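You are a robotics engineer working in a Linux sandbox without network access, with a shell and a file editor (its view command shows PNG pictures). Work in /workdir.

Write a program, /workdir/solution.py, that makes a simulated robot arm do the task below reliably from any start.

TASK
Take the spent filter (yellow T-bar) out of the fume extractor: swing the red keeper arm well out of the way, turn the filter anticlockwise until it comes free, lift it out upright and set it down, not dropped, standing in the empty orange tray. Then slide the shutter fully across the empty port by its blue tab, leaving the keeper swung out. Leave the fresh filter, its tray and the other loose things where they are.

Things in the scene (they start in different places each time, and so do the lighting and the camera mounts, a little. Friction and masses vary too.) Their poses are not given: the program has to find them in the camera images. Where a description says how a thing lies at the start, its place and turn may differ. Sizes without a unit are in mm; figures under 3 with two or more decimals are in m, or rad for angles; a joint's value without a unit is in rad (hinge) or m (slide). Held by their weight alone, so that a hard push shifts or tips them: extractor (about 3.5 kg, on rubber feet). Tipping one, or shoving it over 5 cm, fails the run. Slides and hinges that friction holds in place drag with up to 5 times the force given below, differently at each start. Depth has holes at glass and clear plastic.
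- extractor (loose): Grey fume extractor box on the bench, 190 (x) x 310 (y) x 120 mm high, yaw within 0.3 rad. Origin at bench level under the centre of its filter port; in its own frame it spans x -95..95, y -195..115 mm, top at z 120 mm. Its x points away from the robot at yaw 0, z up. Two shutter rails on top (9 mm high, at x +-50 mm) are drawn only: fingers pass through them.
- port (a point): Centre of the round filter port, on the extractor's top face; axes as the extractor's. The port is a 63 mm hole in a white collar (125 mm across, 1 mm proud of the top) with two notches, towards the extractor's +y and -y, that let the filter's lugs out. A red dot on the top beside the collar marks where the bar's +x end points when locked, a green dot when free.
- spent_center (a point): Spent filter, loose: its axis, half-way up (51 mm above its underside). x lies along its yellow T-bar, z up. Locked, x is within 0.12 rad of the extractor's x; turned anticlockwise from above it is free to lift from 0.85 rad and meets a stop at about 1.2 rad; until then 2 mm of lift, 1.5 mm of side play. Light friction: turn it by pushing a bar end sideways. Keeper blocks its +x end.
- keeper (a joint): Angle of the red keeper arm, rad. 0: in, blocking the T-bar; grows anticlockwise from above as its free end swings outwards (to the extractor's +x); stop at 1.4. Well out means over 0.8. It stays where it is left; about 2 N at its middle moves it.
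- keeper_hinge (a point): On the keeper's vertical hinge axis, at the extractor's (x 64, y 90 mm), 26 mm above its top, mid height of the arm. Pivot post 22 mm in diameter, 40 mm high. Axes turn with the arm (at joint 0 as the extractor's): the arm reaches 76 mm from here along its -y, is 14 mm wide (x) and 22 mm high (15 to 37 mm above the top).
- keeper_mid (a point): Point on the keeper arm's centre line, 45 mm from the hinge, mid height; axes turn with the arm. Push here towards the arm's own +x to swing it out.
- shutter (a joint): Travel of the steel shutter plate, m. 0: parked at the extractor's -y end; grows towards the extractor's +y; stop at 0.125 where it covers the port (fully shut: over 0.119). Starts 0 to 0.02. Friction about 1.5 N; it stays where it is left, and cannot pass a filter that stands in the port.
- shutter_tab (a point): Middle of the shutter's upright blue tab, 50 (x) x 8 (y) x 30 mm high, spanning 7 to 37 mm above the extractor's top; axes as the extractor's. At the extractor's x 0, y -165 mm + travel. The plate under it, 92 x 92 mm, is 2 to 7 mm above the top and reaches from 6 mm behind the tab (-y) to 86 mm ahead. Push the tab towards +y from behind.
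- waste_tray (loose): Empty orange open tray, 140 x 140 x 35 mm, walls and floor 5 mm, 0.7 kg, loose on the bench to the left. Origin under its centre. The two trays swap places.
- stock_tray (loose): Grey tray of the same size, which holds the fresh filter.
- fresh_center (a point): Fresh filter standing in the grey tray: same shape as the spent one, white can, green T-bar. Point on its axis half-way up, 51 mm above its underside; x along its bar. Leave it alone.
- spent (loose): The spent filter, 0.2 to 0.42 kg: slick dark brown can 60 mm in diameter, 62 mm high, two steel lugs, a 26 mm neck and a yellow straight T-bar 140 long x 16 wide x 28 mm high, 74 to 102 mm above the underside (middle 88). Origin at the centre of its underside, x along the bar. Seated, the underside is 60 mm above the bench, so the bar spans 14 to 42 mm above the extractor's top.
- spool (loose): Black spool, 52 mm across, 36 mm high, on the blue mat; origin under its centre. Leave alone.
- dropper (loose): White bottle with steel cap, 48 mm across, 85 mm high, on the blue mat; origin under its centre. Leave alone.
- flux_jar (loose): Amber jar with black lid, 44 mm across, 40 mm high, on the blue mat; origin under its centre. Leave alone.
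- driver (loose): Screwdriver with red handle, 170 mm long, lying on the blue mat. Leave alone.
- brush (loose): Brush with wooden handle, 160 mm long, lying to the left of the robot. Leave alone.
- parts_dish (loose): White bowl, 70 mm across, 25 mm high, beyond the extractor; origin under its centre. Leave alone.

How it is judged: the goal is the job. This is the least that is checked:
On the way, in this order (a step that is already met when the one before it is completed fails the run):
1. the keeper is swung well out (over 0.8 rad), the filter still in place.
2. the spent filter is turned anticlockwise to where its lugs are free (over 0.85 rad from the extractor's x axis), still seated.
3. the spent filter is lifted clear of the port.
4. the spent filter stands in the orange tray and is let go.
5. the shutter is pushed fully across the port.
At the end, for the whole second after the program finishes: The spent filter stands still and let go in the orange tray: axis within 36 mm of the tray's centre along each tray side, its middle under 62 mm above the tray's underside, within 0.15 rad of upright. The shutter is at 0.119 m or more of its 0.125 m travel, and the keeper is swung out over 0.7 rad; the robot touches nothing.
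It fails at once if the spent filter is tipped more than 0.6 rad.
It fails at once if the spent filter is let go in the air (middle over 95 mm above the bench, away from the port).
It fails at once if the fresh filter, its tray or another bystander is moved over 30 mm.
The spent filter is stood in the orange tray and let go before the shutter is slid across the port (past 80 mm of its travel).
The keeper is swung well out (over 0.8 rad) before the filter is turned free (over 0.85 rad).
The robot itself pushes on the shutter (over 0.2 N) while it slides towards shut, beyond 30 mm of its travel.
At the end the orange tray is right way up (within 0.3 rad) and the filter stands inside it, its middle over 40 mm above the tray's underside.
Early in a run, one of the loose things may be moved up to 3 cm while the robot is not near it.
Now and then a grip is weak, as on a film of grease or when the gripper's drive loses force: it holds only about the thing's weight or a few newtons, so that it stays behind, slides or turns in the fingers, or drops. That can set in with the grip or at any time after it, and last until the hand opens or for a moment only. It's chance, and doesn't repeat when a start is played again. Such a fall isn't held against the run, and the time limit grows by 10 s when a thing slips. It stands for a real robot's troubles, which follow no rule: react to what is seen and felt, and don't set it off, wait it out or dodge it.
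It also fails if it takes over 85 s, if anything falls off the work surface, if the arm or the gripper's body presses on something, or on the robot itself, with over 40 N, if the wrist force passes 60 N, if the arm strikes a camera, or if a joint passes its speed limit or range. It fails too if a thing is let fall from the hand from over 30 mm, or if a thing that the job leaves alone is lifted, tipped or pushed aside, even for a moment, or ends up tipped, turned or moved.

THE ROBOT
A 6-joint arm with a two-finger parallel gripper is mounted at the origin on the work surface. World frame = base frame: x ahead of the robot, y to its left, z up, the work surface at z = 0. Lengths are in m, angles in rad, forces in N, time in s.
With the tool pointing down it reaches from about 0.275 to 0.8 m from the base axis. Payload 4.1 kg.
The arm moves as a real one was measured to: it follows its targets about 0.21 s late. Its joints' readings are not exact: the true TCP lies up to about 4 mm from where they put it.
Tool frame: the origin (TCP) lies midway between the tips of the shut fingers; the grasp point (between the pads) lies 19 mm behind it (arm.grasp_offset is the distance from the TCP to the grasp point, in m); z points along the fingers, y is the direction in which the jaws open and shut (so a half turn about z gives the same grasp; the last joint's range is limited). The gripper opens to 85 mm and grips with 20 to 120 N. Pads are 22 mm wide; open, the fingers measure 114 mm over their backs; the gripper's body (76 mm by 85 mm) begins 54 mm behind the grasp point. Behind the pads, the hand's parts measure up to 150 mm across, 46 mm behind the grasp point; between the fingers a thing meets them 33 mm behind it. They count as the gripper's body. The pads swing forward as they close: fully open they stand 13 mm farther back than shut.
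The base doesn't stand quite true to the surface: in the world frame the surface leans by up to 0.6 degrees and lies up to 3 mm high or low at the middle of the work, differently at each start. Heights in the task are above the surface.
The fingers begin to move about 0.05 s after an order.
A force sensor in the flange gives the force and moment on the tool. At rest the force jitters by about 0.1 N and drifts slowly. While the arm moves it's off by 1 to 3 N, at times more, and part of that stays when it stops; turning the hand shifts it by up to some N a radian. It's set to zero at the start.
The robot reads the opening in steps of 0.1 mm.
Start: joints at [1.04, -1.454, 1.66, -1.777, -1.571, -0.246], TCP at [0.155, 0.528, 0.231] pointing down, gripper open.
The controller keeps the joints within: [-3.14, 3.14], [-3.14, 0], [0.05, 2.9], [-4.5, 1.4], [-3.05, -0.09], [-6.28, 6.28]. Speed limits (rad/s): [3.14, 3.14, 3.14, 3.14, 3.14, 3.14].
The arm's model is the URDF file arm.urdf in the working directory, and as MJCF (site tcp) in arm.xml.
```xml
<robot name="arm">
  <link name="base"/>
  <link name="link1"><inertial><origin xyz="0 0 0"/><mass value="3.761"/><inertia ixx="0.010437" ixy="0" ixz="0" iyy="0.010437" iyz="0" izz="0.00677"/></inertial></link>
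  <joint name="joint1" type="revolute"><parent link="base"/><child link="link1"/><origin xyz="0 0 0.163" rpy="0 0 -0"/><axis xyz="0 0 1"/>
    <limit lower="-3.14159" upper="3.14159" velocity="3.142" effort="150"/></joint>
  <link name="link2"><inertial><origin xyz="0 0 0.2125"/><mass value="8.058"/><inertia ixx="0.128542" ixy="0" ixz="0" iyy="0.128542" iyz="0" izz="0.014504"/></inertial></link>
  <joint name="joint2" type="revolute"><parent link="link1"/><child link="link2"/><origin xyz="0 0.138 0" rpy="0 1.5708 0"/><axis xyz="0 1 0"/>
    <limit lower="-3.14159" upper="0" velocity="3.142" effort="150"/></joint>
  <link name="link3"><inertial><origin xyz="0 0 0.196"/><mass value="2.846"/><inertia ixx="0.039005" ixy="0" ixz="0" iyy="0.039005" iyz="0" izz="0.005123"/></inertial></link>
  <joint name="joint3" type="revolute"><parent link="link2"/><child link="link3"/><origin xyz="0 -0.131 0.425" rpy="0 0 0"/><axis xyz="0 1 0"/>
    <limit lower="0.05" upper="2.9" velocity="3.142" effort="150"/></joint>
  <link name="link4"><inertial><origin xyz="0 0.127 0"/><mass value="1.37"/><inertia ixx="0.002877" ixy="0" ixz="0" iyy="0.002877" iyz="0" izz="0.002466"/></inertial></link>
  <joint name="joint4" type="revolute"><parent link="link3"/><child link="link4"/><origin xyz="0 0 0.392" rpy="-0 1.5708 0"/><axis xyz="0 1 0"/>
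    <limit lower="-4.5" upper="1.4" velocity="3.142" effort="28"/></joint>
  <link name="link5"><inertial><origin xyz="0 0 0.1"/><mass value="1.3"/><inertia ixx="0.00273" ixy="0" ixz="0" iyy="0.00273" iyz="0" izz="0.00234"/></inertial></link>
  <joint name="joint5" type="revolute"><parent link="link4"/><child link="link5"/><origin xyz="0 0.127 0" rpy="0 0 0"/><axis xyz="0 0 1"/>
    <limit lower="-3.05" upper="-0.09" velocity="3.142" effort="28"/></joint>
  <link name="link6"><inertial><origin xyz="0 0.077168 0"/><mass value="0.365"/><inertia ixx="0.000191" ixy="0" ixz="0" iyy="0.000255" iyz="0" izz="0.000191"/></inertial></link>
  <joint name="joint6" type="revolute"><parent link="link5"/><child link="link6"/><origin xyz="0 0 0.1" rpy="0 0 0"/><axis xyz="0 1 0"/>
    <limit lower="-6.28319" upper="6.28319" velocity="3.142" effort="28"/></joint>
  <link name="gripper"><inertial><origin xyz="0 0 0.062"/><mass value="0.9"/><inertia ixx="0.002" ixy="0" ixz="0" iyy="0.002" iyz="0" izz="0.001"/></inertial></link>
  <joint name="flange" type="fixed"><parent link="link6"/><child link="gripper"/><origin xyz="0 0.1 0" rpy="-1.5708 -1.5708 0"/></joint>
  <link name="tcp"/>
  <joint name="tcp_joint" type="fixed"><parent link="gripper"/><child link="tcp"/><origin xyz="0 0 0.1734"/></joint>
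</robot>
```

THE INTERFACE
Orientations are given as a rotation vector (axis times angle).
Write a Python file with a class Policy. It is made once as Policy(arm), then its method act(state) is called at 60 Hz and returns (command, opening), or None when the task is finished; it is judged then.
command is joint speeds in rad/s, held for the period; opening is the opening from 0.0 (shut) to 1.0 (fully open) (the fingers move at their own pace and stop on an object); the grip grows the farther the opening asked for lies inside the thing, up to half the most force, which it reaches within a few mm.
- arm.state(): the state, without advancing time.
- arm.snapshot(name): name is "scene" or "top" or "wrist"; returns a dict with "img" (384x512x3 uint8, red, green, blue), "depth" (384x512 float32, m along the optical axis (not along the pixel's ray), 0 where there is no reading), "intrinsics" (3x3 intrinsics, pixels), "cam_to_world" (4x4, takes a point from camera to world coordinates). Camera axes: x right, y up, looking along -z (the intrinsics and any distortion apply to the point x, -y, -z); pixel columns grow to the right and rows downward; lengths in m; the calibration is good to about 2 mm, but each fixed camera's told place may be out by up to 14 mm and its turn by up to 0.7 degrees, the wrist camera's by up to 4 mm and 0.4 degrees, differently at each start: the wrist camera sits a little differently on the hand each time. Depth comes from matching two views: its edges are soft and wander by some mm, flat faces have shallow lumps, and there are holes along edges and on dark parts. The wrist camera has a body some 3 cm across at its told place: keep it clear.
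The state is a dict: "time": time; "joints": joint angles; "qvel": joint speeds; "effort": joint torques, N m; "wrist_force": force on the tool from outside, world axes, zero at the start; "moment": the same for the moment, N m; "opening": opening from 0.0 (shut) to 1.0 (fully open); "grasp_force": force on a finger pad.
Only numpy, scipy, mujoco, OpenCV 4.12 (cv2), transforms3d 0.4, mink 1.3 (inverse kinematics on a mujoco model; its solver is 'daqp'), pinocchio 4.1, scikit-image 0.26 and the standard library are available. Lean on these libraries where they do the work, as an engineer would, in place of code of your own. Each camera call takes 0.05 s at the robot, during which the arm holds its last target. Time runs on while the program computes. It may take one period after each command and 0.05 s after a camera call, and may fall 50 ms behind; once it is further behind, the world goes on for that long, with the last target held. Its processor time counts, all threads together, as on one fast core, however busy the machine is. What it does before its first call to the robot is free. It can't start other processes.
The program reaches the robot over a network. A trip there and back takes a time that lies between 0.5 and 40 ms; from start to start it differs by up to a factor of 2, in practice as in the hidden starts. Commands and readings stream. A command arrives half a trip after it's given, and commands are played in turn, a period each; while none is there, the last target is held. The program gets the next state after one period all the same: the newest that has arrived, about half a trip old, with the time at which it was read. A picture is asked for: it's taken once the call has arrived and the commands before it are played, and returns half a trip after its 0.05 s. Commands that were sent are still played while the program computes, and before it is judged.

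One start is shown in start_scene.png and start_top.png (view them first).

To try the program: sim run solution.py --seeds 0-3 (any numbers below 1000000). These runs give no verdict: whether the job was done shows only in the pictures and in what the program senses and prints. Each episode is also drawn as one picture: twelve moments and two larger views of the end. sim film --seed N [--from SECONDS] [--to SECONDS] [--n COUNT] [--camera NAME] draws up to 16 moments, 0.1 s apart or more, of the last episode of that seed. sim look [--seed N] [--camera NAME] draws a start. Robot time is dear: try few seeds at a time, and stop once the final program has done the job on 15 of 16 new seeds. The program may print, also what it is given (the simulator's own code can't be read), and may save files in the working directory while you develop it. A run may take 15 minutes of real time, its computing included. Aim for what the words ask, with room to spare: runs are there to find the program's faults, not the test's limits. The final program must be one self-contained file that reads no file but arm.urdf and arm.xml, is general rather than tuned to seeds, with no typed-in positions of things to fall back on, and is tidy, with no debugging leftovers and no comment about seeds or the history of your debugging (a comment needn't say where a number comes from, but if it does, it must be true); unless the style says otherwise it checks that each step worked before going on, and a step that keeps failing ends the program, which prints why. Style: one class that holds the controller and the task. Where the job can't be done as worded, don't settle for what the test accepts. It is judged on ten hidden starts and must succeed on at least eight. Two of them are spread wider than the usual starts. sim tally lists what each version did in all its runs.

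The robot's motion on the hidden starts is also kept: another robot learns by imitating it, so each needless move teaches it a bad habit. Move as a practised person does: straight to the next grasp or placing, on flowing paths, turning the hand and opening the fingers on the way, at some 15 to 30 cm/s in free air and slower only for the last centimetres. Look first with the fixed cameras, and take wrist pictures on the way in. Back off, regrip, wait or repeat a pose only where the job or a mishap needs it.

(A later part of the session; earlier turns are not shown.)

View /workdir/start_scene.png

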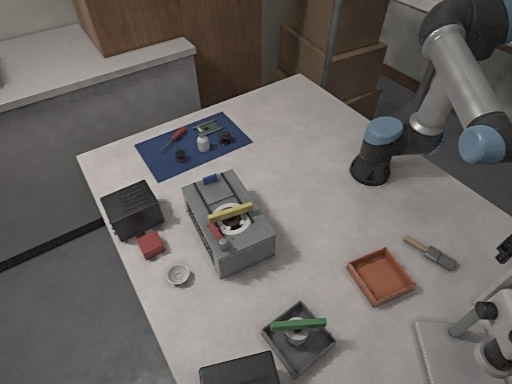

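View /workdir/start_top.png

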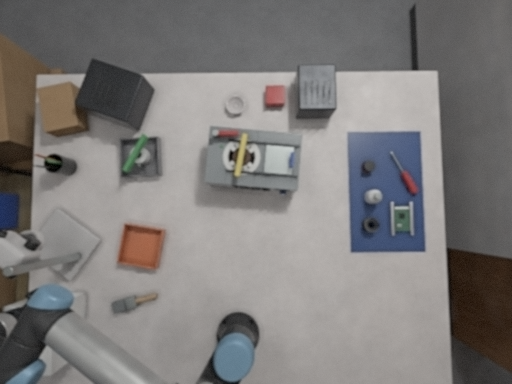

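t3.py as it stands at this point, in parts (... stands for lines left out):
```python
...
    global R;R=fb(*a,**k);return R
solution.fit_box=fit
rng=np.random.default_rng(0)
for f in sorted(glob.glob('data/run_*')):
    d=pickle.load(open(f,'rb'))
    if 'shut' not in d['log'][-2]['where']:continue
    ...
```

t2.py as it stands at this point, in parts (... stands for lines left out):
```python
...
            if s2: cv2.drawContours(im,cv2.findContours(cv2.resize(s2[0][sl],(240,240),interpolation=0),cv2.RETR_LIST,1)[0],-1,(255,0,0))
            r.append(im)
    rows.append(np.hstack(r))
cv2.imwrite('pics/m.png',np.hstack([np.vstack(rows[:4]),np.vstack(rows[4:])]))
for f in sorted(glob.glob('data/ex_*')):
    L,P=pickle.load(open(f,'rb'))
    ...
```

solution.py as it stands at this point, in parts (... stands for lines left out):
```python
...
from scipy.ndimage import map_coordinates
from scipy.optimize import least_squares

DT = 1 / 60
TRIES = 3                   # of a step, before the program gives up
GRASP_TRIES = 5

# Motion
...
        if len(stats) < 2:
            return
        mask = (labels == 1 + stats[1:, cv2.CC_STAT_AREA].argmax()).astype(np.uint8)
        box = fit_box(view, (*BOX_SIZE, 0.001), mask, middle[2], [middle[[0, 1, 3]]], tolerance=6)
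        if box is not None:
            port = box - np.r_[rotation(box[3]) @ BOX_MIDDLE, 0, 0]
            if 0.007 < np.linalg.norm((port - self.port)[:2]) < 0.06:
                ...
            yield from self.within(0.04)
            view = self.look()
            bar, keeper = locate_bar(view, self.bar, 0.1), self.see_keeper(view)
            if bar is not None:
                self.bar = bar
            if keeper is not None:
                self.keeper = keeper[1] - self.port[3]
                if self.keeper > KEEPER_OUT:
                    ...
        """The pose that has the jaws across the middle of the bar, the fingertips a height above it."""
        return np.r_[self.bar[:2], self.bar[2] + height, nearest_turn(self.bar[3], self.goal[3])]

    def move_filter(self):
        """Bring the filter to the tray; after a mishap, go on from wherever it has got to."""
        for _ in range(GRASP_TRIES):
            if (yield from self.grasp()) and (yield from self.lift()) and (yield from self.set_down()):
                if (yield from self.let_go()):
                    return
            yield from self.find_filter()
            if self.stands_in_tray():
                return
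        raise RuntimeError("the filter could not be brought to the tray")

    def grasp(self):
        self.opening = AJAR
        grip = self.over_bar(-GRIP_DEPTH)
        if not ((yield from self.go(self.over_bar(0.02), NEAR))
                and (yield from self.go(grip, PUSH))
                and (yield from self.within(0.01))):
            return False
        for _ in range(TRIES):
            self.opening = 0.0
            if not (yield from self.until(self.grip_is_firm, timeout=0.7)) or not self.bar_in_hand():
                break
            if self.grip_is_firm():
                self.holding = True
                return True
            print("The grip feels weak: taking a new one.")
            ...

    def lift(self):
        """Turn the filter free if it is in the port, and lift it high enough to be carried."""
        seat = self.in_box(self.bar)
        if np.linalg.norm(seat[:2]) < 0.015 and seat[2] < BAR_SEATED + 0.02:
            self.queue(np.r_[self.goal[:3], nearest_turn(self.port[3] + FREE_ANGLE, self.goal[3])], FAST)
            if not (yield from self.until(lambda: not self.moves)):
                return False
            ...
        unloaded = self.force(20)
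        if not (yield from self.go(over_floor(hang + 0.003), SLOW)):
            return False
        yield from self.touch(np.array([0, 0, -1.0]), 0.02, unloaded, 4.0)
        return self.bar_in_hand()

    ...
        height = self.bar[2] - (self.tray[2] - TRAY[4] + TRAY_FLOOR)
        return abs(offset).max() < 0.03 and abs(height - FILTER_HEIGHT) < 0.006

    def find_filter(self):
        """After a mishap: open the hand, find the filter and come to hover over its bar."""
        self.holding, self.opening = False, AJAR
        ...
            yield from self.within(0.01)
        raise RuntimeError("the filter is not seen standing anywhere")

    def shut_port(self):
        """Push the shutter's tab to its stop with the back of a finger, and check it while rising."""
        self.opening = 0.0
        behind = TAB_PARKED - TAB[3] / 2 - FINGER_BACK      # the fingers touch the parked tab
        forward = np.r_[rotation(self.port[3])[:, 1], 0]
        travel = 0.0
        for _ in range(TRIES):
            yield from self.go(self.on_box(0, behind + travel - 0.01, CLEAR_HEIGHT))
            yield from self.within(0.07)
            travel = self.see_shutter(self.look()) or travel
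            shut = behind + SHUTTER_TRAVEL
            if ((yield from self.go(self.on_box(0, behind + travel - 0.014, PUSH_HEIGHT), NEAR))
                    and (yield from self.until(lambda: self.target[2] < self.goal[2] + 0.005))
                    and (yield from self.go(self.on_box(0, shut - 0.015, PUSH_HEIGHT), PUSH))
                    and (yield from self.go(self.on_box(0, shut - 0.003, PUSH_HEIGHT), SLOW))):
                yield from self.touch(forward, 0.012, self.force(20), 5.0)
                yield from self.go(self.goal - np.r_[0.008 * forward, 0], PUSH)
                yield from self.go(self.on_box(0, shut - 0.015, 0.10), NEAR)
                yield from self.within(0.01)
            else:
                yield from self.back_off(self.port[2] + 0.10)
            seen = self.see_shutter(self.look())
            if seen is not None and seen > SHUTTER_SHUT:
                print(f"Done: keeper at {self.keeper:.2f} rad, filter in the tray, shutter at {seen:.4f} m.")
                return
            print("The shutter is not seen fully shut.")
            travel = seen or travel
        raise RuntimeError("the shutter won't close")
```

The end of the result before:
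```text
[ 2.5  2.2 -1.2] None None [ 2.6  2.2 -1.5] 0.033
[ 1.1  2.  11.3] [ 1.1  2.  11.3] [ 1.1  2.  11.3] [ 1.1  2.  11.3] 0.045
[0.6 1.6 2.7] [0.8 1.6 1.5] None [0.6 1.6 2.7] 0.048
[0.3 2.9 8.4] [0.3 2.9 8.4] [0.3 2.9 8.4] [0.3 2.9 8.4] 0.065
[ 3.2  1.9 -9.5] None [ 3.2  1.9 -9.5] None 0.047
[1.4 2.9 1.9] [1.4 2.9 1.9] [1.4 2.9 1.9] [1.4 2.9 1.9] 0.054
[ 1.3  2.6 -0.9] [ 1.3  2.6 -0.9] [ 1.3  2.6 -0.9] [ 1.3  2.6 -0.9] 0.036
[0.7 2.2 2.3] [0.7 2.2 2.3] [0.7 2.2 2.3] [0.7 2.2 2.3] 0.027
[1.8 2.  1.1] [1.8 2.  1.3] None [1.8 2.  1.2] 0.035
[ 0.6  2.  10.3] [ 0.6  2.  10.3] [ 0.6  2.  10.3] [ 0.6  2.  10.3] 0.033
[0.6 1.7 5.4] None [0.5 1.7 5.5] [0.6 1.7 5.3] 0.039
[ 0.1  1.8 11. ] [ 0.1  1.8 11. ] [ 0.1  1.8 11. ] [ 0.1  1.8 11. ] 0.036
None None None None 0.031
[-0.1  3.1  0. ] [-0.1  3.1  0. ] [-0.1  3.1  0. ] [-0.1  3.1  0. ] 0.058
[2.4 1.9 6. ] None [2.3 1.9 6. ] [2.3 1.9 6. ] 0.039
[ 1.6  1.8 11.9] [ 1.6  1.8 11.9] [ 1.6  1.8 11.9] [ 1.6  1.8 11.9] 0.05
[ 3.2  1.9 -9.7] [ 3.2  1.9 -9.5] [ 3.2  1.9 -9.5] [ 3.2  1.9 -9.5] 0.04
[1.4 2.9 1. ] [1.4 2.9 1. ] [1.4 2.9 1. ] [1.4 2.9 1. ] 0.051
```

```bash
cd /workdir; python - <<'E'
s=open('solution.py').read()
def rep(a,b):
    global s
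    assert s.count(a)==1,a
    s=s.replace(a,b)
rep('''        box = fit_box(view, (*BOX_SIZE, 0.001), mask, middle[2], [middle[[0, 1, 3]]], tolerance=6)
''','''        mask = cv2.dilate(mask, np.ones((7, 7), np.uint8))      # depth is missing along edges
        starts = [self.on_box(*np.add(BOX_MIDDLE, shift), 0)[[0, 1, 3]]
                  for shift in product((-0.025, 0, 0.025), repeat=2)]
        box = fit_box(view, (*BOX_SIZE, 0.001), mask, middle[2], starts, tolerance=6)
''')
open('solution.py','w').write(s)
E
OMP_NUM_THREADS=1 python t3.py; python - <<'E'
import pickle,glob,cv2,numpy as np
from solution import *
ims=[]
for f in sorted(glob.glob('data/run_*')):
    d=pickle.load(open(f,'rb'))
    if 'shut' not in d['log'][-2]['where']:continue
    pic=d['pics'][-2];v=make_view(pic,pic['cam_to_world']@d['mount']);im=pic['img'][...,::-1].copy();im[abs(v['z']-d['port'][2])<.015,1]=200;im[v['z']>d['port'][2]+.015,2]=200;ims.append(im)
cv2.imwrite('pics/m.png',np.vstack([np.hstack(ims[i:i+3]) for i in (0,3,6)]))
E
```

View /workdir/pics/m.png

```text
[ 1.1 -0.3 16.7] [ 1.  -0.3 16.9] None [ 1.1 -0.3 16.7] 0.037
[ 2.1  0.1 16.6] [ 2.1  0.1 16.6] [ 2.1  0.1 16.6] [ 2.1  0.1 16.6] 0.026
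[-1.3 -1.  22.5] [-1.2 -0.9 22.3] [-1.2 -0.9 22.2] [-1.2 -0.9 22.3] 0.045
[ 1.5  0.8 13. ] [ 1.5  0.8 13. ] [ 1.5  0.8 13. ] [ 1.5  0.8 13. ] 0.044
[ 1.2 -0.7 10.2] [ 1.3 -0.7  9.9] [ 1.2 -0.7 10.3] [ 1.3 -0.7  9.9] 0.049
[2.4 0.9 6.3] [2.4 0.9 6.3] [2.4 0.9 6.3] [2.4 0.9 6.3] 0.045
[2.  0.3 5.8] [2.1 0.4 5.3] [2.1 0.4 5.7] [2.1 0.4 5.1] 0.034
[1.9 0.4 5.4] [1.9 0.4 5.4] [1.9 0.4 5.4] [1.9 0.4 5.4] 0.037
[-0.2 -0.7 22.4] [-0.2 -0.7 22.4] [-0.2 -0.7 22.6] [-0.3 -0.7 22.9] 0.037
[ 1.8  0.2 14.5] [ 1.8  0.2 14.5] [ 1.8  0.2 14.5] [ 1.8  0.2 14.5] 0.043
[-1.8 -0.9 23.8] [-1.8 -0.9 23.9] [-1.8 -0.9 23.8] [-1.8 -0.9 23.9] 0.044
[ 1.3  0.1 14.8] [ 1.3  0.1 14.8] [ 1.3  0.1 14.8] [ 1.3  0.1 14.8] 0.042
[0.4 0.7 7.7] [0.4 0.7 7.4] [0.4 0.7 7. ] [0.4 0.7 7.6] 0.041
[1.  0.9 5.9] [1.  0.9 5.9] [1.  0.9 5.9] [1.  0.9 5.9] 0.033
[ 1.6 -0.8 22.5] [ 1.7 -0.8 21.9] [ 1.7 -0.8 21.8] [ 1.7 -0.8 21.9] 0.034
[ 2.7 -0.1 17.2] [ 2.7 -0.1 17.2] [ 2.7 -0.1 17.2] [ 2.7 -0.1 17.2] 0.034
[ 0.9 -0.9 11. ] [ 0.9 -0.9 11. ] [ 0.7 -0.9 12.5] None 0.041
[2.5 0.9 5.8] [2.5 0.9 5.8] [2.5 0.9 5.8] [2.5 0.9 5.8] 0.031
```

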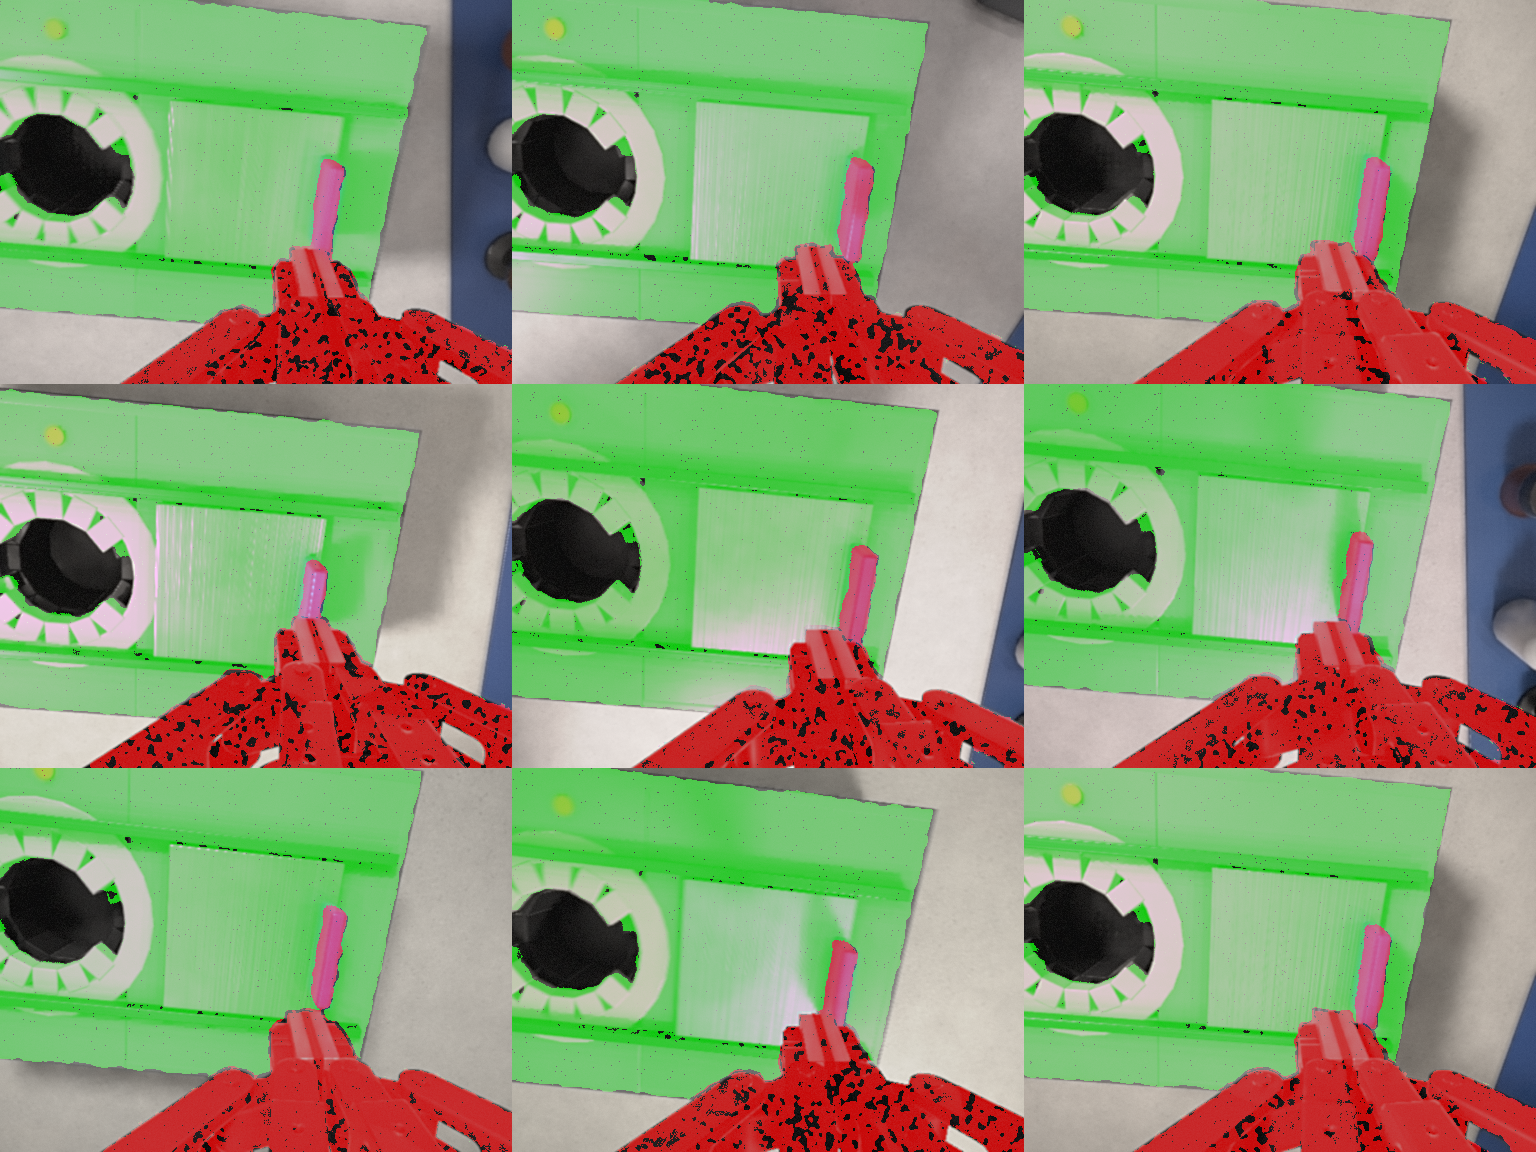

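```bash
cd /workdir; python - <<'E'
s=open('solution.py').read()
def rep(a,b):
    global s
    assert s.count(a)==1,a
    s=s.replace(a,b)
def between(a,b,new):
    global s
    i=s.index(a);j=s.index(b,i) if b else len(s);s=s[:i]+new+s[j:]
rep('''        mask = cv2.dilate(mask, np.ones((7, 7), np.uint8))      # depth is missing along edges
''','''        cv2.fillConvexPoly(mask, cv2.convexHull(cv2.findNonZero(mask)), 1)
''')
rep('''            if bar is not None:
                self.bar = bar
            if keeper''','''            if bar is not None:
                self.bar, self.port[:2] = bar, bar[:2]
            if keeper''')
between("    def move_filter","    def grasp",'''    def move_filter(self):
        """Bring the filter to the tray; after a mishap, go on from wherever it has got to."""
        for _ in range(GRASP_TRIES):
            if ((yield from self.grasp()) and (yield from self.lift())
                    and (yield from self.set_down()) and (yield from self.let_go())):
                return
            yield from self.put_back()
            yield from self.find_filter()
            if self.stands_in_tray():
                return
        raise RuntimeError("the filter could not be brought to the tray")

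    def in_port(self, bar):
        return np.linalg.norm((bar - self.port)[:2]) < 0.015

    def stands(self, bar):
        """Whether a level bar is at the height that it has on a standing filter."""
        x, y, height, _ = self.in_box(bar)
        if self.in_port(bar):
            return height > BAR_SEATED - 0.008
        on_top = np.all(abs(np.subtract((x, y), BOX_MIDDLE)) < np.divide(BOX_SIZE, 2))
        return height + (0 if on_top else BOX_HEIGHT) > FILTER_HEIGHT - 0.012

''')
rep('''        grip = self.over_bar(-GRIP_DEPTH)
        if not ((yield from self.go(self.over_bar(0.02), NEAR))
                and (yield from self.go(grip, PUSH))
''','''        speed = PUSH if self.in_port(self.bar) else SLOW    # a fallen filter may have neighbours
        if not ((yield from self.go(self.over_bar(0.02), NEAR))
                and (yield from self.go(self.over_bar(-GRIP_DEPTH), speed))
''')
rep('''        seat = self.in_box(self.bar)
        if np.linalg.norm(seat[:2]) < 0.015 and seat[2] < BAR_SEATED + 0.02:
''','''        if self.in_port(self.bar) and self.bar[2] < self.port[2] + BAR_SEATED + 0.02:
''')
between("    def find_filter","    def shut_port",'''    def put_back(self):
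        """After a mishap: if the filter still hangs in the fingers, lower it before they open."""
        if self.holding and self.bar_in_hand() and self.pose[2] > self.bar[2] - GRIP_DEPTH + 0.008:
            yield from self.pause(0.4)
            if not (yield from self.touch(DOWN, 0.06, self.force(6), 4.0)) and self.bar_in_hand():
                raise RuntimeError("the filter met an obstacle, and has nothing to be set down on")
        self.holding, self.opening = False, AJAR

    def find_filter(self):
        """After a mishap: find the filter and come to hover over its bar."""
        clear = self.port[2] + CLEAR_HEIGHT
        yield from self.back_off(clear)
        for name in ("wrist", "scene", "top") * 2 + ("wrist",):
            bar = locate_bar(self.look(name), self.pose, 0.4)
            if bar is None or not self.stands(bar):
                continue
            self.bar = bar
            hover = self.over_bar(max(0.03, clear - bar[2]))
            if name == "wrist" and np.linalg.norm((hover - self.pose)[:2]) < 0.04:
                return
            if hover[2] > self.goal[2]:
                yield from self.go(np.r_[self.goal[:2], hover[2], self.goal[3]])
            yield from self.go(hover)
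            yield from self.within(0.01)
        raise RuntimeError("the filter has toppled, or is nowhere to be seen")

''')
rep("self.touch(np.array([0, 0, -1.0]), 0.02","self.touch(DOWN, 0.02")
rep("DT = 1 / 60\n","DT = 1 / 60\nDOWN = np.array([0.0, 0.0, -1.0])\n")
between("    def shut_port",None,'''    def shut_port(self):
        """Push the shutter's tab to its stop with the back of a finger, and check it while rising."""
        def behind_tab(travel, height):
            return self.on_box(0, TAB_PARKED + travel - TAB[3] / 2 - FINGER_BACK, height)

        self.opening = 0.0
        travel = 0.0
        for _ in range(TRIES):
            yield from self.go(behind_tab(travel - 0.005, CLEAR_HEIGHT))
            yield from self.within(0.07)
            view = self.look()
            self.see_shift(view)
            travel = self.see_shutter(view) or travel
            forward = np.r_[rotation(self.port[3])[:, 1], 0]
            if ((yield from self.go(behind_tab(travel - 0.012, CLEAR_HEIGHT - 0.02), NEAR))
                    and (yield from self.go(behind_tab(travel - 0.014, PUSH_HEIGHT), NEAR))
                    and (yield from self.until(lambda: self.target[2] < self.goal[2] + 0.005))
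                    and (yield from self.go(behind_tab(SHUTTER_TRAVEL - 0.015, PUSH_HEIGHT), PUSH))
                    and (yield from self.go(behind_tab(SHUTTER_TRAVEL - 0.002, PUSH_HEIGHT), SLOW))):
                yield from self.touch(forward, 0.012, self.force(20), 5.0)
                yield from self.go(self.goal - np.r_[0.008 * forward, 0], PUSH)
                yield from self.go(behind_tab(SHUTTER_TRAVEL - 0.015, 0.09), NEAR)
                yield from self.within(0.01)
            else:
                yield from self.back_off(self.port[2] + 0.09)
            seen = self.see_shutter(self.look())
            if seen is not None and seen > SHUTTER_SHUT:
                print(f"Done: keeper at {self.keeper:.2f} rad, filter in the tray, shutter at {seen:.3f} m.")
                return
            print("The shutter is not seen fully shut.")
            travel = seen or travel
        raise RuntimeError("the shutter won't close")
''')
open('solution.py','w').write(s)
E
OMP_NUM_THREADS=1 python t3.py | cut -c1-90;  python show.py data/run_1799217921570890730.pkl 6 5.5 14.5;  python show.py data/run_1799217665318731994.pkl 4 9.8 13
```

```text
[2.1 0.6 6.3] [2.1 0.6 6.3] [2.1 0.6 6.3] [2.1 0.6 6.3] 0.056
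[ 2.4  1.2 10. ] [ 2.4  1.2 10. ] [ 2.4  1.2 10. ] [ 2.4  1.2 10. ] 0.069
[-0.8  0.2 14.4] [-0.8  0.2 14.4] [-0.8  0.2 14.4] [-0.8  0.2 14.4] 0.071
[ 5.3  1.9 18.5] [ 5.3  1.9 18.5] [ 5.3  1.9 18.5] [ 5.3  1.9 18.5] 0.055
[1.9 0.6 2.5] [1.9 0.6 2.5] [1.9 0.6 2.5] [1.9 0.6 2.5] 0.061
[ 5.   1.9 10.5] [ 5.   1.9 10.5] [ 5.   1.9 10.5] [ 5.   1.9 10.5] 0.063
[1.7 1.3 4.6] [1.7 1.3 4.6] [1.7 1.3 4.6] [1.7 1.3 4.6] 0.1
[ 3.6  1.2 16.1] [ 3.6  1.2 16.1] [ 3.6  1.2 16.1] [ 3.6  1.2 16.1] 0.068
[ 0.9  0.6 11.2] [ 0.9  0.6 11.2] [ 0.9  0.6 11.2] [ 0.9  0.6 11.2] 0.069
[ 4.2  1.1 23.4] [ 4.2  1.1 23.4] [ 4.2  1.2 23.8] [ 4.2  1.2 23.8] 0.057
[-0.6  0.3 15.2] [-0.6  0.3 15.2] [-0.6  0.3 15.2] [-0.6  0.3 15.2] 0.056
[ 4.1  0.8 16.9] [ 4.1  0.8 16.9] [ 4.1  0.8 16.9] [ 4.1  0.8 16.9] 0.048
[1.6 1.8 9.2] [1.6 1.8 9.2] [1.6 1.8 9.2] [1.6 1.8 9.2] 0.077
[ 4.3  2.  11.4] [ 4.3  2.  11.4] [ 4.3  2.  11.5] [ 4.3  2.  11.5] 0.052
[ 2.2 -0.2 15. ] [ 2.2 -0.2 15. ] [ 2.2 -0.2 15. ] [ 2.2 -0.2 15. ] 0.054
[ 5.7  0.9 24. ] [ 5.7  0.9 24. ] [ 5.7  0.9 24. ] [ 5.7  0.9 24. ] 0.054
[2.  0.6 1.3] [2.  0.6 1.3] [2.  0.6 1.3] [2.  0.6 1.3] 0.064
[5.3 1.8 8.5] [5.3 1.8 8.5] [5.3 1.8 8.5] [5.3 1.8 8.5] 0.055
 5.55 [  -0.0   -0.1   67.2] [  14.6    5.1   68.3] -0.08 [   0.5   -3.1   -1.2] -0.01 op 46.7 g  0.0 move_filter/grasp/go/until
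 5.65 [  -0.3   -0.4   63.1] [   7.0    2.4   68.2] -0.08 [   0.5   -2.1    0.4] -0.01 op 46.7 g  0.0 move_filter/grasp/go/until
 5.75 [  -0.4   -0.5   56.9] [   3.0    0.9   67.2] -0.09 [   0.6   -1.9    0.5] -0.02 op 46.7 g  0.0 move_filter/grasp/go/until
 5.85 [  -0.4   -0.5   47.0] [   1.1    0.1   64.5] -0.09 [   0.1   -2.1   -0.1] -0.02 op 46.7 g  0.0 move_filter/grasp/go/until
 5.95 [  -0.4   -0.5   37.0] [   0.4   -0.3   59.3] -0.08 [   0.5   -2.2    0.4] -0.02 op 46.7 g  0.0 move_filter/grasp/go/until
 6.05 [  -0.4   -0.5   27.0] [   0.0   -0.5   51.7] -0.08 [  -0.3   -2.7    0.9] -0.01 op 46.7 g  0.0 move_filter/grasp/go/until
 6.15 [  -0.4   -0.5   19.0] [  -0.1   -0.5   42.6] -0.08 [  -0.2   -2.6   -0.3] -0.01 op 46.7 g  0.0 move_filter/grasp/within/until
 6.25 [  -0.4   -0.5   18.2] [  -0.2   -0.6   33.1] -0.08 [  -0.5   -1.8    0.3] -0.01 op 46.7 g  0.0 move_filter/grasp/within/until
 6.35 [  -0.4   -0.5   18.2] [  -0.3   -0.5   25.3] -0.08 [   0.0   -1.1   -1.3] -0.02 op 46.7 g  0.0 move_filter/grasp/until
 6.45 [  -0.4   -0.5   18.2] [  -0.4   -0.5   21.2] -0.08 [   0.1   -2.5   -0.2] -0.02 op 42.1 g  0.0 move_filter/grasp/until
 6.55 [  -0.4   -0.5   18.2] [  -0.4   -0.5   19.4] -0.08 [   0.0   -2.1   -0.5] -0.02 op 27.3 g  0.0 move_filter/grasp/until
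 6.65 [  -0.4   -0.5   18.2] [  -0.2   -0.6   18.9] -0.08 [  -0.3   -2.1    4.4] -0.01 op 14.7 g 61.8 move_filter/lift/until
 6.75 [  -0.4   -0.5   18.2] [  -0.1   -0.7   18.8] -0.08 [  -1.9   -1.7    8.3] -0.01 op 14.7 g 62.6 move_filter/lift/until
 6.85 [  -0.4   -0.5   18.2] [  -0.1   -0.7   18.8] -0.08 [  -1.4   -2.1    8.0] -0.04 op 14.7 g 62.6 move_filter/lift/until
 6.95 [  -0.4   -0.5   18.2] [   0.0   -0.7   18.8] -0.06 [  -0.0   -1.5    7.3] -0.06 op 14.7 g 62.6 move_filter/lift/until
 7.05 [  -0.4   -0.5   18.2] [   0.0   -0.7   18.8] -0.01 [   0.9   -1.8    8.0] -0.06 op 14.7 g 62.5 move_filter/lift/until
 7.15 [  -0.4   -0.5   18.2] [   0.0   -0.7   18.8]  0.09 [   1.6   -1.6    6.4] -0.07 op 14.7 g 62.5 move_filter/lift/until
 7.25 [  -0.4   -0.5   18.2] [   0.0   -0.7   18.8]  0.20 [   0.8   -1.9    6.1] -0.06 op 14.7 g 62.5 move_filter/lift/until
 7.35 [  -0.4   -0.5   18.2] [  -0.0   -0.7   18.7]  0.34 [  -0.1   -1.5    6.0] -0.05 op 14.7 g 62.6 move_filter/lift/until
 7.45 [  -0.4   -0.5   18.2] [  -0.0   -0.7   18.7]  0.47 [   0.4   -0.9    6.3] -0.06 op 14.7 g 62.6 move_filter/lift/until
 7.55 [  -0.4   -0.5   18.2] [  -0.0   -0.7   18.7]  0.61 [   0.9   -1.5    4.5] -0.05 op 14.8 g 61.4 move_filter/lift/until
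 7.65 [  -0.4   -0.5   18.2] [  -0.1   -0.7   18.6]  0.75 [  -0.2   -1.4    5.6] -0.04 op 15.0 g 52.6 move_filter/lift/until
 7.75 [  -0.4   -0.5   18.2] [  -0.1   -0.7   18.6]  0.87 [  -0.0   -0.7    4.8] -0.04 op 15.0 g 52.4 move_filter/lift/until
 7.85 [  -0.4   -0.5   18.9] [  -0.1   -0.7   18.6]  0.95 [  -0.1   -1.6    5.4] -0.04 op 15.0 g 52.4 move_filter/lift/go/until
 7.95 [  -0.4   -0.5   22.5] [  -0.1   -0.7   18.6]  1.00 [  -0.1   -0.5    4.3] -0.04 op 15.0 g 52.2 move_filter/lift/go/until
 8.05 [  -0.4   -0.5   26.6] [  -0.4   -0.6   19.0]  1.02 [   1.2   -1.6   -3.4] -0.01 op 15.0 g 51.0 move_filter/lift/until
 8.15 [  -0.4   -0.5   36.5] [  -0.4   -0.6   21.0]  1.02 [   1.3   -1.4   -3.8] -0.01 op 15.0 g 47.8 move_filter/lift/until
 8.25 [  -0.4   -0.5   53.9] [  -0.5   -0.5   24.8]  1.03 [   1.0   -0.7   -4.3] -0.01 op 15.0 g 42.0 move_filter/lift/until
 8.35 [  -0.4   -0.5   71.9] [  -0.5   -0.5   32.8]  1.03 [   1.0   -0.6   -3.7] -0.01 op 14.7 g 41.1 move_filter/lift/until
 8.45 [  -0.4   -0.5   89.9] [  -0.3   -0.6   45.9]  1.03 [   0.3   -0.7   -0.7]  0.00 op 20.4 g  0.0 move_filter/lift/until
 8.55 [  -0.4   -0.5  107.9] [  -0.0   -0.7   61.8]  1.03 [   1.0   -0.7   -1.0]  0.00 op 20.4 g  0.0 move_filter/set_down/go/until
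 8.65 [  -1.1    2.2  125.0] [   0.1   -0.7   79.0]  1.03 [   0.6    0.4    0.3] -0.01 op 20.4 g  0.0 move_filter/set_down/go/until
 8.75 [  -4.8   14.7  133.5] [   0.1   -0.5   96.6]  1.03 [   0.1   -0.5   -1.1] -0.00 op 20.4 g  0.0 move_filter/set_down/go/until
 8.85 [ -10.1   33.3  134.0] [  -0.6    2.1  113.1]  1.03 [  -0.0   -1.3   -0.0] -0.00 op  8.3 g  0.0 move_filter/find_filter/back_off/pause
 8.95 [ -10.1   33.3  134.0] [  -3.2   11.1  124.5]  1.03 [   0.7   -1.2    0.5] -0.01 op  0.7 g  0.0 move_filter/find_filter/back_off/pause
 9.05 [ -10.1   33.3  134.0] [  -6.6   22.5  130.1]  1.03 [   0.3    1.2   -0.7] -0.00 op 14.6 g  0.0 move_filter/find_filter/back_off/pause
 9.15 [ -10.1   33.3  134.0] [  -8.6   28.7  132.5]  1.03 [   0.5   -0.6   -0.1] -0.00 op 29.5 g  0.0 move_filter/find_filter/back_off
 9.25 [ -10.1   33.3  134.0] [  -9.5   31.4  133.4]  1.03 [  -0.3   -0.4    0.0] -0.00 op 44.3 g  0.0 move_filter/find_filter/back_off
 9.35 [ -10.1   33.3  134.0] [  -9.9   32.6  133.8]  1.03 [  -0.4   -0.4   -0.3] -0.01 op 46.7 g  0.0 move_filter/find_filter/back_off
 9.45 [ -10.1   33.3  134.0] [ -10.0   33.0  133.9]  1.03 [   0.1   -1.1   -0.2] -0.00 op 46.7 g  0.0 move_filter/find_filter/back_off/pause
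 9.55 [ -10.1   33.3  134.0] [ -10.1   33.2  134.0]  1.03 [  -0.2   -0.7   -0.3] -0.00 op 46.7 g  0.0 move_filter/find_filter/back_off/pause
 9.65 [ -10.1   33.3  134.0] [ -10.1   33.3  134.0]  1.03 [   0.2   -0.9   -0.7] -0.00 op 46.7 g  0.0 move_filter/find_filter/back_off/pause
 9.84 [ -10.1   33.0  133.4] [ -10.1   33.3  134.0]  1.03 [   0.2   -0.7   -0.4] -0.01 op 46.7 g  0.0 move_filter/find_filter/go/until
 9.94 [  -8.9   29.2  126.4] [ -10.1   33.3  134.0]  1.03 [   0.3   -0.6    0.0] -0.00 op 46.7 g  0.0 move_filter/find_filter/go/until
10.04 [  -6.1   20.2  109.5] [  -9.9   32.7  133.1]  1.03 [   0.1    0.4   -0.0] -0.00 op 46.7 g  0.0 move_filter/find_filter/go/until
10.14 [  -2.8    9.2   89.2] [  -8.9   29.9  127.9]  1.03 [  -0.9    0.7    0.8]  0.00 op 46.7 g  0.0 move_filter/find_filter/within/until
10.24 [  -0.5    1.7   75.2] [  -6.7   23.5  116.0]  1.03 [   1.1   -1.3    0.5] -0.00 op 46.7 g  0.0 move_filter/find_filter/within/until
10.34 [   0.2   -0.6   71.0] [  -4.1   14.9  100.0]  1.03 [  -0.3   -0.9   -0.9] -0.01 op 46.7 g  0.0 move_filter/find_filter/within/until
10.44 [   0.2   -0.6   70.9] [  -2.0    7.4   85.8]  1.03 [  -1.3   -1.4   -2.0] -0.00 op 46.7 g  0.0 move_filter/find_filter/within/until
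10.64 [   0.3   -0.8   70.8] [  -0.2    0.8   73.6]  1.03 [  -0.4   -0.7   -0.9] -0.00 op 46.7 g  0.0 move_filter/find_filter/go/until
10.74 [   2.1   -3.8   69.6] [   0.0   -0.0   72.0]  1.03 [   0.5   -0.2   -0.6] -0.00 op 46.7 g  0.0 move_filter/find_filter/go/until
11.03 [   3.2   -5.4   66.9] [   1.6   -3.0   70.0]  1.06 [  -0.0   -0.3   -0.1] -0.00 op 46.7 g  0.0 move_filter/grasp/go/until
11.12 [   1.0   -1.5   62.0] [   2.2   -3.9   69.5]  1.08 [   0.3    0.4   -0.5] -0.01 op 46.7 g  0.0 move_filter/grasp/go/until
11.22 [   0.3   -0.2   53.5] [   2.5   -4.1   67.6]  1.08 [  -0.1   -0.1    0.6] -0.00 op 46.7 g  0.0 move_filter/grasp/go/until
11.32 [   0.3   -0.2   43.5] [   1.7   -2.7   63.7]  1.06 [  -0.4   -0.3   -0.3] -0.00 op 46.7 g  0.0 move_filter/grasp/go/until
11.43 [   0.3   -0.2   33.5] [   1.1   -1.4   57.2]  1.05 [   0.2   -0.4    0.0] -0.01 op 46.7 g  0.0 move_filter/grasp/go/until
11.53 [   0.3   -0.2   23.5] [   0.7   -0.7   48.8]  1.04 [  -0.1   -0.1    0.2]  0.00 op 46.7 g  0.0 move_filter/grasp/within/until
11.62 [   0.3   -0.2   18.1] [   0.6   -0.4   39.4]  1.03 [   0.5   -0.1   -0.6]  0.00 op 46.7 g  0.0 move_filter/grasp/within/until
11.72 [   0.3   -0.2   18.0] [   0.4   -0.3   30.0]  1.03 [   0.4    0.1   -0.4] -0.00 op 46.7 g  0.0 move_filter/grasp/within/until
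11.82 [   0.3   -0.2   18.0] [   0.3   -0.2   23.4]  1.03 [   0.2   -0.4   -1.1] -0.00 op 46.7 g  0.0 move_filter/grasp/until
11.93 [   0.3   -0.2   18.0] [   0.3   -0.2   20.3]  1.03 [   0.6   -0.2   -0.4]  0.00 op 37.2 g  0.0 move_filter/grasp/until
12.03 [   0.3   -0.2   18.0] [   0.3   -0.2   18.9]  1.03 [   0.1   -0.5   -0.4] -0.00 op 22.4 g  0.0 move_filter/grasp/until
12.12 [   0.3   -0.2   18.0] [   0.4   -0.2   18.7]  1.03 [  -2.2    0.5    7.1] -0.01 op 14.8 g 61.1 move_filter/lift/until
12.22 [   0.3   -0.2   18.0] [   0.5   -0.2   18.7]  1.03 [  -2.4    0.7    8.3] -0.00 op 14.8 g 61.4 move_filter/lift/until
12.32 [   0.3   -0.2   18.0] [   0.5   -0.3   18.7]  1.03 [  -2.1    0.5    8.4] -0.00 op 14.8 g 61.4 move_filter/lift/until
12.43 [   0.3   -0.2   18.4] [   0.5   -0.3   18.7]  1.03 [  -2.3    0.1    8.8]  0.00 op 14.8 g 61.5 move_filter/lift/go/until
12.53 [   0.3   -0.2   21.7] [   0.6   -0.3   18.7]  1.03 [  -2.2    0.4    8.1]  0.01 op 14.8 g 61.4 move_filter/lift/go/until
12.62 [   0.3   -0.2   26.1] [   0.4   -0.2   18.9]  1.03 [   0.3   -1.1   -3.0] -0.00 op 14.8 g 59.9 move_filter/lift/until
12.72 [   0.3   -0.2   36.3] [   0.1   -0.1   20.4]  1.03 [   0.5    0.0   -3.9]  0.01 op 14.8 g 59.7 move_filter/lift/until
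12.82 [   0.3   -0.2   53.8] [   0.0   -0.1   24.2]  1.03 [   0.4   -0.7   -4.8] -0.01 op 14.8 g 59.7 move_filter/lift/until
12.93 [   0.3   -0.2   71.8] [   0.1   -0.1   32.4]  1.03 [   1.3   -0.1   -5.8]  0.01 op 14.8 g 59.7 move_filter/lift/until
13.03 [   0.3   -0.2   89.8] [   0.2   -0.2   45.5]  1.03 [   1.1   -0.3   -3.8] -0.01 op 14.8 g 59.7 move_filter/lift/until
13.12 [   0.3   -0.2  107.8] [   0.4   -0.2   61.4]  1.03 [  -0.5   -1.2   -3.4]  0.00 op 14.8 g 59.7 move_filter/set_down/go/until
13.22 [  -0.5    2.5  124.9] [   0.6   -0.3   78.5]  1.03 [  -0.9   -0.5   -3.9]  0.00 op 14.8 g 59.7 move_filter/set_down/go/until
13.32 [  -4.1   15.0  133.4] [   0.6   -0.1   96.2]  1.03 [  -0.2   -1.1   -2.6] -0.00 op 14.8 g 59.7 move_filter/set_down/go/until
13.43 [ -10.8   38.0  134.0] [  -0.1    2.4  112.7]  1.03 [  -0.2   -2.2   -1.9] -0.01 op 14.8 g 59.7 move_filter/set_down/go/until
13.53 [ -18.6   64.8  134.0] [  -2.7   11.5  124.1]  1.03 [   0.8   -2.9   -4.6] -0.01 op 14.8 g 59.7 move_filter/set_down/go/until
13.62 [ -26.4   91.7  134.0] [  -7.7   28.7  129.7]  1.03 [   0.4   -3.2   -4.3] -0.01 op 14.8 g 59.7 move_filter/set_down/go/until
13.72 [ -34.3  118.6  134.0] [ -14.0   51.2  132.1]  1.03 [  -0.6   -1.4   -4.4] -0.01 op 14.8 g 59.7 move_filter/set_down/go/until
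13.82 [ -42.1  145.5  134.0] [ -21.2   76.4  133.1]  1.03 [   1.1   -2.8   -3.2] -0.00 op 14.8 g 59.7 move_filter/set_down/go/until
13.93 [ -49.9  172.4  134.0] [ -28.6  102.6  133.6]  1.03 [   0.3   -0.5   -4.5] -0.00 op 14.8 g 59.7 move_filter/set_down/go/until
14.03 [ -57.7  199.2  134.0] [ -36.3  129.2  133.7]  1.03 [  -2.2    0.6   -3.1] -0.00 op 14.8 g 59.7 move_filter/set_down/go/until
14.12 [ -65.5  226.1  134.0] [ -44.1  155.9  133.7]  1.03 [  -2.2    0.4   -3.4] -0.00 op 14.8 g 59.7 move_filter/set_down/go/until
14.22 [ -73.4  253.0  134.0] [ -51.8  182.7  133.8]  1.03 [   0.3   -2.1   -3.6] -0.00 op 14.8 g 59.7 move_filter/set_down/go/until
14.32 [ -81.2  279.9  134.0] [ -59.6  209.5  133.7]  1.03 [   0.7   -0.3   -3.8] -0.01 op 14.8 g 59.7 move_filter/set_down/go/until
14.43 [ -89.0  306.8  134.0] [ -67.4  236.3  133.7]  1.03 [   0.7   -0.2   -3.2] -0.00 op 14.8 g 59.7 move_filter/set_down/go/until
cpu [(0.0, 0.162), (3.1, 0.059), (5.4, 0.083), (9.7, 0.039), (10.5, 0.04), (10.8, 0.075), (14.9, 0.049), (15.8, 0.035), (17.7, 0.047), (20.2, 0.057), (24.1, 0.049)]
0.00 (0.14, 0.016, 0.028) [   5.3  -10.2   52.5] -0.068
0.00 (0.14, 0.14, 0.035) [-121.4  418.0  -74.5] 0.917
3.12 (0.14, 0.016, 0.028) [   0.0    0.0   42.0] -0.089
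3.12 (0.065, 0.014, 0.022) [  67.4   46.8   37.0] -1.496
5.39 (0.14, 0.016, 0.028) [  -0.4   -0.5   41.2] -0.084
5.39 (0.065, 0.014, 0.022) [ 102.9   71.7   37.0] -0.444
9.70 (0.14, 0.016, 0.028) [   0.2   -0.6   40.9] 1.034
10.51 (0.14, 0.016, 0.028) [   4.1   -6.9   38.3] 1.115
10.76 (0.14, 0.016, 0.028) None
10.76 (0.14, 0.016, 0.028) [   0.3   -0.2   41.0] 1.031
14.88 (0.14, 0.14, 0.035) [-102.4  419.7  -85.0] 0.899
17.74 (0.14, 0.016, 0.028) [-102.6  419.3  -14.2] 1.035
20.24 (0.05, 0.008, 0.03) [   1.0 -162.6   37.0] 0.016
24.09 (0.05, 0.008, 0.03) [   3.6  -39.4   37.0] -0.018
 9.81 [ -72.4  272.6  133.9] [ -52.9  201.7  133.7]  1.03 [   2.2   -1.6   -1.9]  0.04 op 14.8 g 61.1 move_filter/set_down/within/until
 9.88 [ -76.5  288.4  131.3] [ -57.6  219.7  133.7]  1.03 [   1.3    0.9   -3.8]  0.03 op 14.8 g 61.1 move_filter/set_down/within/until
 9.94 [ -79.5  299.9  123.7] [ -62.3  237.7  133.6]  1.03 [   0.5   -0.7   -3.2]  0.04 op 14.8 g 61.1 move_filter/set_down/within/until
10.11 [ -80.9  306.1  112.0] [ -73.0  278.0  129.2]  1.03 [   0.9    1.2   -2.2]  0.03 op 14.8 g 61.1 move_filter/set_down/go/until
10.18 [ -79.4  308.2   97.7] [ -76.0  288.0  125.9]  1.03 [   1.8   -0.1   -2.9]  0.03 op 14.8 g 61.1 move_filter/set_down/go/until
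10.24 [ -74.6  308.8   83.2] [ -77.8  295.0  122.0]  1.03 [   1.1   -1.0   -0.7]  0.04 op 14.8 g 61.1 move_filter/set_down/go/until
10.31 [ -68.2  309.4   71.3] [ -78.7  300.2  115.2]  1.03 [   0.8   -1.3   -1.2]  0.03 op 14.8 g 61.1 move_filter/set_down/go/until
10.38 [ -62.0  310.0   61.2] [ -77.9  303.8  105.4]  1.03 [  -0.0   -0.2   -2.7]  0.03 op 14.8 g 61.1 move_filter/set_down/go/until
10.44 [ -57.7  310.4   50.9] [ -75.3  306.2   94.0]  1.03 [   0.7   -0.2   -4.3]  0.04 op 14.8 g 61.1 move_filter/set_down/go/until
10.51 [ -56.2  310.6   39.7] [ -71.2  307.7   82.7]  1.03 [   0.7    0.6   -3.1]  0.03 op 14.8 g 61.1 move_filter/set_down/go/until
10.57 [ -56.1  310.6   27.8] [ -66.5  308.8   71.7]  1.03 [   1.7   -1.9   -2.1]  0.03 op 14.8 g 61.1 move_filter/set_down/go/until
10.64 [ -56.1  310.6   15.8] [ -62.5  309.6   60.8]  1.03 [   1.3   -2.8   -2.4]  0.03 op 14.8 g 61.1 move_filter/set_down/go/until
10.71 [ -56.1  310.6    3.9] [ -59.7  310.0   49.6]  1.03 [   3.5   -2.9   -3.4]  0.03 op 14.8 g 61.1 move_filter/set_down/within/until
10.78 [ -56.1  310.6   -5.6] [ -58.0  310.3   38.1]  1.03 [   1.9   -2.0   -3.9]  0.03 op 14.8 g 61.1 move_filter/set_down/within/until
10.84 [ -56.1  310.6   -9.9] [ -57.0  310.5   26.4]  1.03 [   1.8   -0.8   -3.1]  0.04 op 14.8 g 61.1 move_filter/set_down/within/until
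11.00 [ -56.1  310.6  -10.8] [ -56.4  310.5    2.5]  1.03 [   1.6   -0.8   -2.9]  0.04 op 14.8 g 61.1 move_filter/set_down/go/until
11.07 [ -56.1  310.6  -12.8] [ -56.4  310.5   -3.0]  1.03 [   0.8   -0.6   -3.4]  0.03 op 14.8 g 61.1 move_filter/set_down/go/until
11.13 [ -56.1  310.6  -15.5] [ -56.4  310.5   -6.5]  1.03 [   1.4   -1.2   -2.7]  0.03 op 14.8 g 61.1 move_filter/set_down/go/until
11.20 [ -56.1  310.6  -18.1] [ -56.3  310.5   -8.9]  1.03 [   2.4   -1.0   -2.9]  0.04 op 14.8 g 61.1 move_filter/set_down/go/until
11.27 [ -56.1  310.6  -20.8] [ -56.3  310.5  -11.2]  1.03 [   1.4   -1.5   -2.7]  0.05 op 14.8 g 61.1 move_filter/set_down/go/until
11.33 [ -56.1  310.6  -23.5] [ -56.3  310.5  -13.6]  1.03 [   1.4   -0.5   -2.9]  0.04 op 14.8 g 61.1 move_filter/set_down/go/until
11.40 [ -56.1  310.6  -26.1] [ -56.3  310.5  -16.1]  1.03 [   1.0   -0.6   -2.7]  0.04 op 14.8 g 61.1 move_filter/set_down/go/until
11.47 [ -56.1  310.6  -28.8] [ -56.3  310.5  -18.7]  1.03 [   0.9   -0.8   -1.8]  0.04 op 14.8 g 61.1 move_filter/set_down/go/until
11.53 [ -56.1  310.6  -31.0] [ -56.3  310.5  -21.3]  1.03 [   1.7   -0.8   -2.4]  0.04 op 14.8 g 61.1 move_filter/set_down/touch/until
11.60 [ -56.1  310.6  -32.0] [ -56.3  310.5  -23.9]  1.03 [   1.2   -1.0   -2.8]  0.03 op 14.8 g 61.1 move_filter/set_down/touch/until
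11.67 [ -56.1  310.6  -32.7] [ -56.3  310.5  -26.5]  1.03 [   2.1   -1.2   -2.5]  0.03 op 14.8 g 61.1 move_filter/set_down/touch/until
11.73 [ -56.1  310.6  -33.4] [ -56.3  310.5  -28.7]  1.03 [   1.6   -0.3   -3.2]  0.04 op 14.8 g 61.1 move_filter/set_down/touch/until
11.80 [ -56.1  310.6  -34.0] [ -56.3  310.5  -30.4]  1.03 [   1.9   -0.8   -2.5]  0.03 op 14.8 g 61.1 move_filter/set_down/touch/until
11.87 [ -56.1  310.6  -34.7] [ -56.3  310.5  -31.7]  1.03 [   1.8   -0.8   -3.2]  0.02 op 14.8 g 61.1 move_filter/set_down/touch/until
11.93 [ -56.1  310.6  -35.4] [ -56.3  310.5  -32.7]  1.03 [   1.5   -1.2   -2.7]  0.04 op 14.8 g 61.1 move_filter/set_down/touch/until
12.00 [ -56.1  310.6  -36.0] [ -56.3  310.5  -33.5]  1.03 [   0.9   -1.1   -2.9]  0.03 op 14.8 g 61.1 move_filter/set_down/touch/until
12.07 [ -56.1  310.6  -36.7] [ -56.3  310.5  -34.3]  1.03 [   0.7   -0.8   -2.7]  0.03 op 14.8 g 61.1 move_filter/set_down/touch/until
12.13 [ -56.1  310.6  -37.4] [ -56.3  310.5  -35.0]  1.03 [   1.5   -1.0   -2.7]  0.03 op 14.8 g 61.1 move_filter/set_down/touch/until
12.20 [ -56.1  310.6  -37.7] [ -56.2  310.5  -35.6]  1.03 [   0.1   -2.5    4.1]  0.07 op 14.8 g 62.0 move_filter/let_go/until
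12.27 [ -56.2  310.5  -35.6] [ -56.0  310.6  -35.7]  1.03 [  -2.0   -3.5   11.8]  0.11 op 14.8 g 63.2 move_filter/let_go/until
12.33 [ -56.2  310.5  -35.6] [ -55.9  310.6  -36.2]  1.03 [   1.6   -0.7    0.1]  0.02 op 19.5 g  0.0 move_filter/let_go/until
12.40 [ -56.2  310.5  -35.5] [ -56.2  310.6  -36.5]  1.03 [   0.9   -0.9    0.6]  0.02 op 29.3 g  0.0 move_filter/let_go/go/until
12.47 [ -56.2  310.5  -33.8] [ -56.2  310.5  -36.3]  1.03 [   1.5   -0.8    0.7]  0.03 op 39.2 g  0.0 move_filter/let_go/go/until
12.53 [ -56.2  310.5  -27.8] [ -56.2  310.5  -36.0]  1.03 [   1.4   -1.2    0.8]  0.04 op 46.5 g  0.0 move_filter/let_go/go/until
12.60 [ -56.2  310.5  -16.4] [ -56.3  310.5  -35.5]  1.03 [   1.6   -1.4    0.1]  0.04 op 46.7 g  0.0 move_filter/let_go/go/until
12.67 [ -56.2  310.5   -0.3] [ -56.3  310.5  -33.7]  1.03 [   0.8   -1.6   -0.8]  0.02 op 46.7 g  0.0 move_filter/let_go/go/until
12.73 [ -56.2  310.5   18.1] [ -56.4  310.4  -29.3]  1.03 [   0.2   -1.3   -1.4]  0.04 op 46.7 g  0.0 move_filter/let_go/go/until
12.80 [ -56.2  310.5   36.7] [ -56.3  310.5  -21.2]  1.03 [  -0.5   -0.7   -1.2]  0.04 op 46.7 g  0.0 move_filter/let_go/until
12.87 [ -56.2  310.5   53.9] [ -56.1  310.5   -9.4]  1.03 [  -1.3   -0.6   -0.7]  0.03 op 46.7 g  0.0 move_filter/let_go/until
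12.93 [ -56.2  310.5   67.0] [ -55.8  310.6    5.2]  1.03 [   1.5   -0.5    0.2]  0.04 op 46.7 g  0.0 shut_port/go/until
cpu [(0.0, 0.222), (3.2, 0.068), (5.5, 0.064), (10.0, 0.088), (10.9, 0.05), (12.9, 0.051), (15.0, 0.042), (18.9, 0.042)]
0.00 (0.14, 0.016, 0.028) [   1.7   -4.1   44.4] -0.038
0.00 (0.14, 0.14, 0.035) [ -81.6  308.1  -82.6] 1.233
3.23 (0.14, 0.016, 0.028) [   0.0    0.0   42.0] -0.056
3.23 (0.065, 0.014, 0.022) [  67.5   47.2   37.0] 1.642
5.50 (0.14, 0.016, 0.028) [  -1.1   -0.4   40.9] -0.048
5.50 (0.065, 0.014, 0.022) [ 103.1   71.2   37.0] -0.452
9.97 (0.14, 0.14, 0.035) [ -56.1  310.6  -85.0] 1.233
12.93 (0.14, 0.016, 0.028) [ -54.9  311.9  -13.5] 1.036
15.03 (0.05, 0.008, 0.03) None
18.87 (0.05, 0.008, 0.03) [   5.3  -40.3   37.0] -0.029
```

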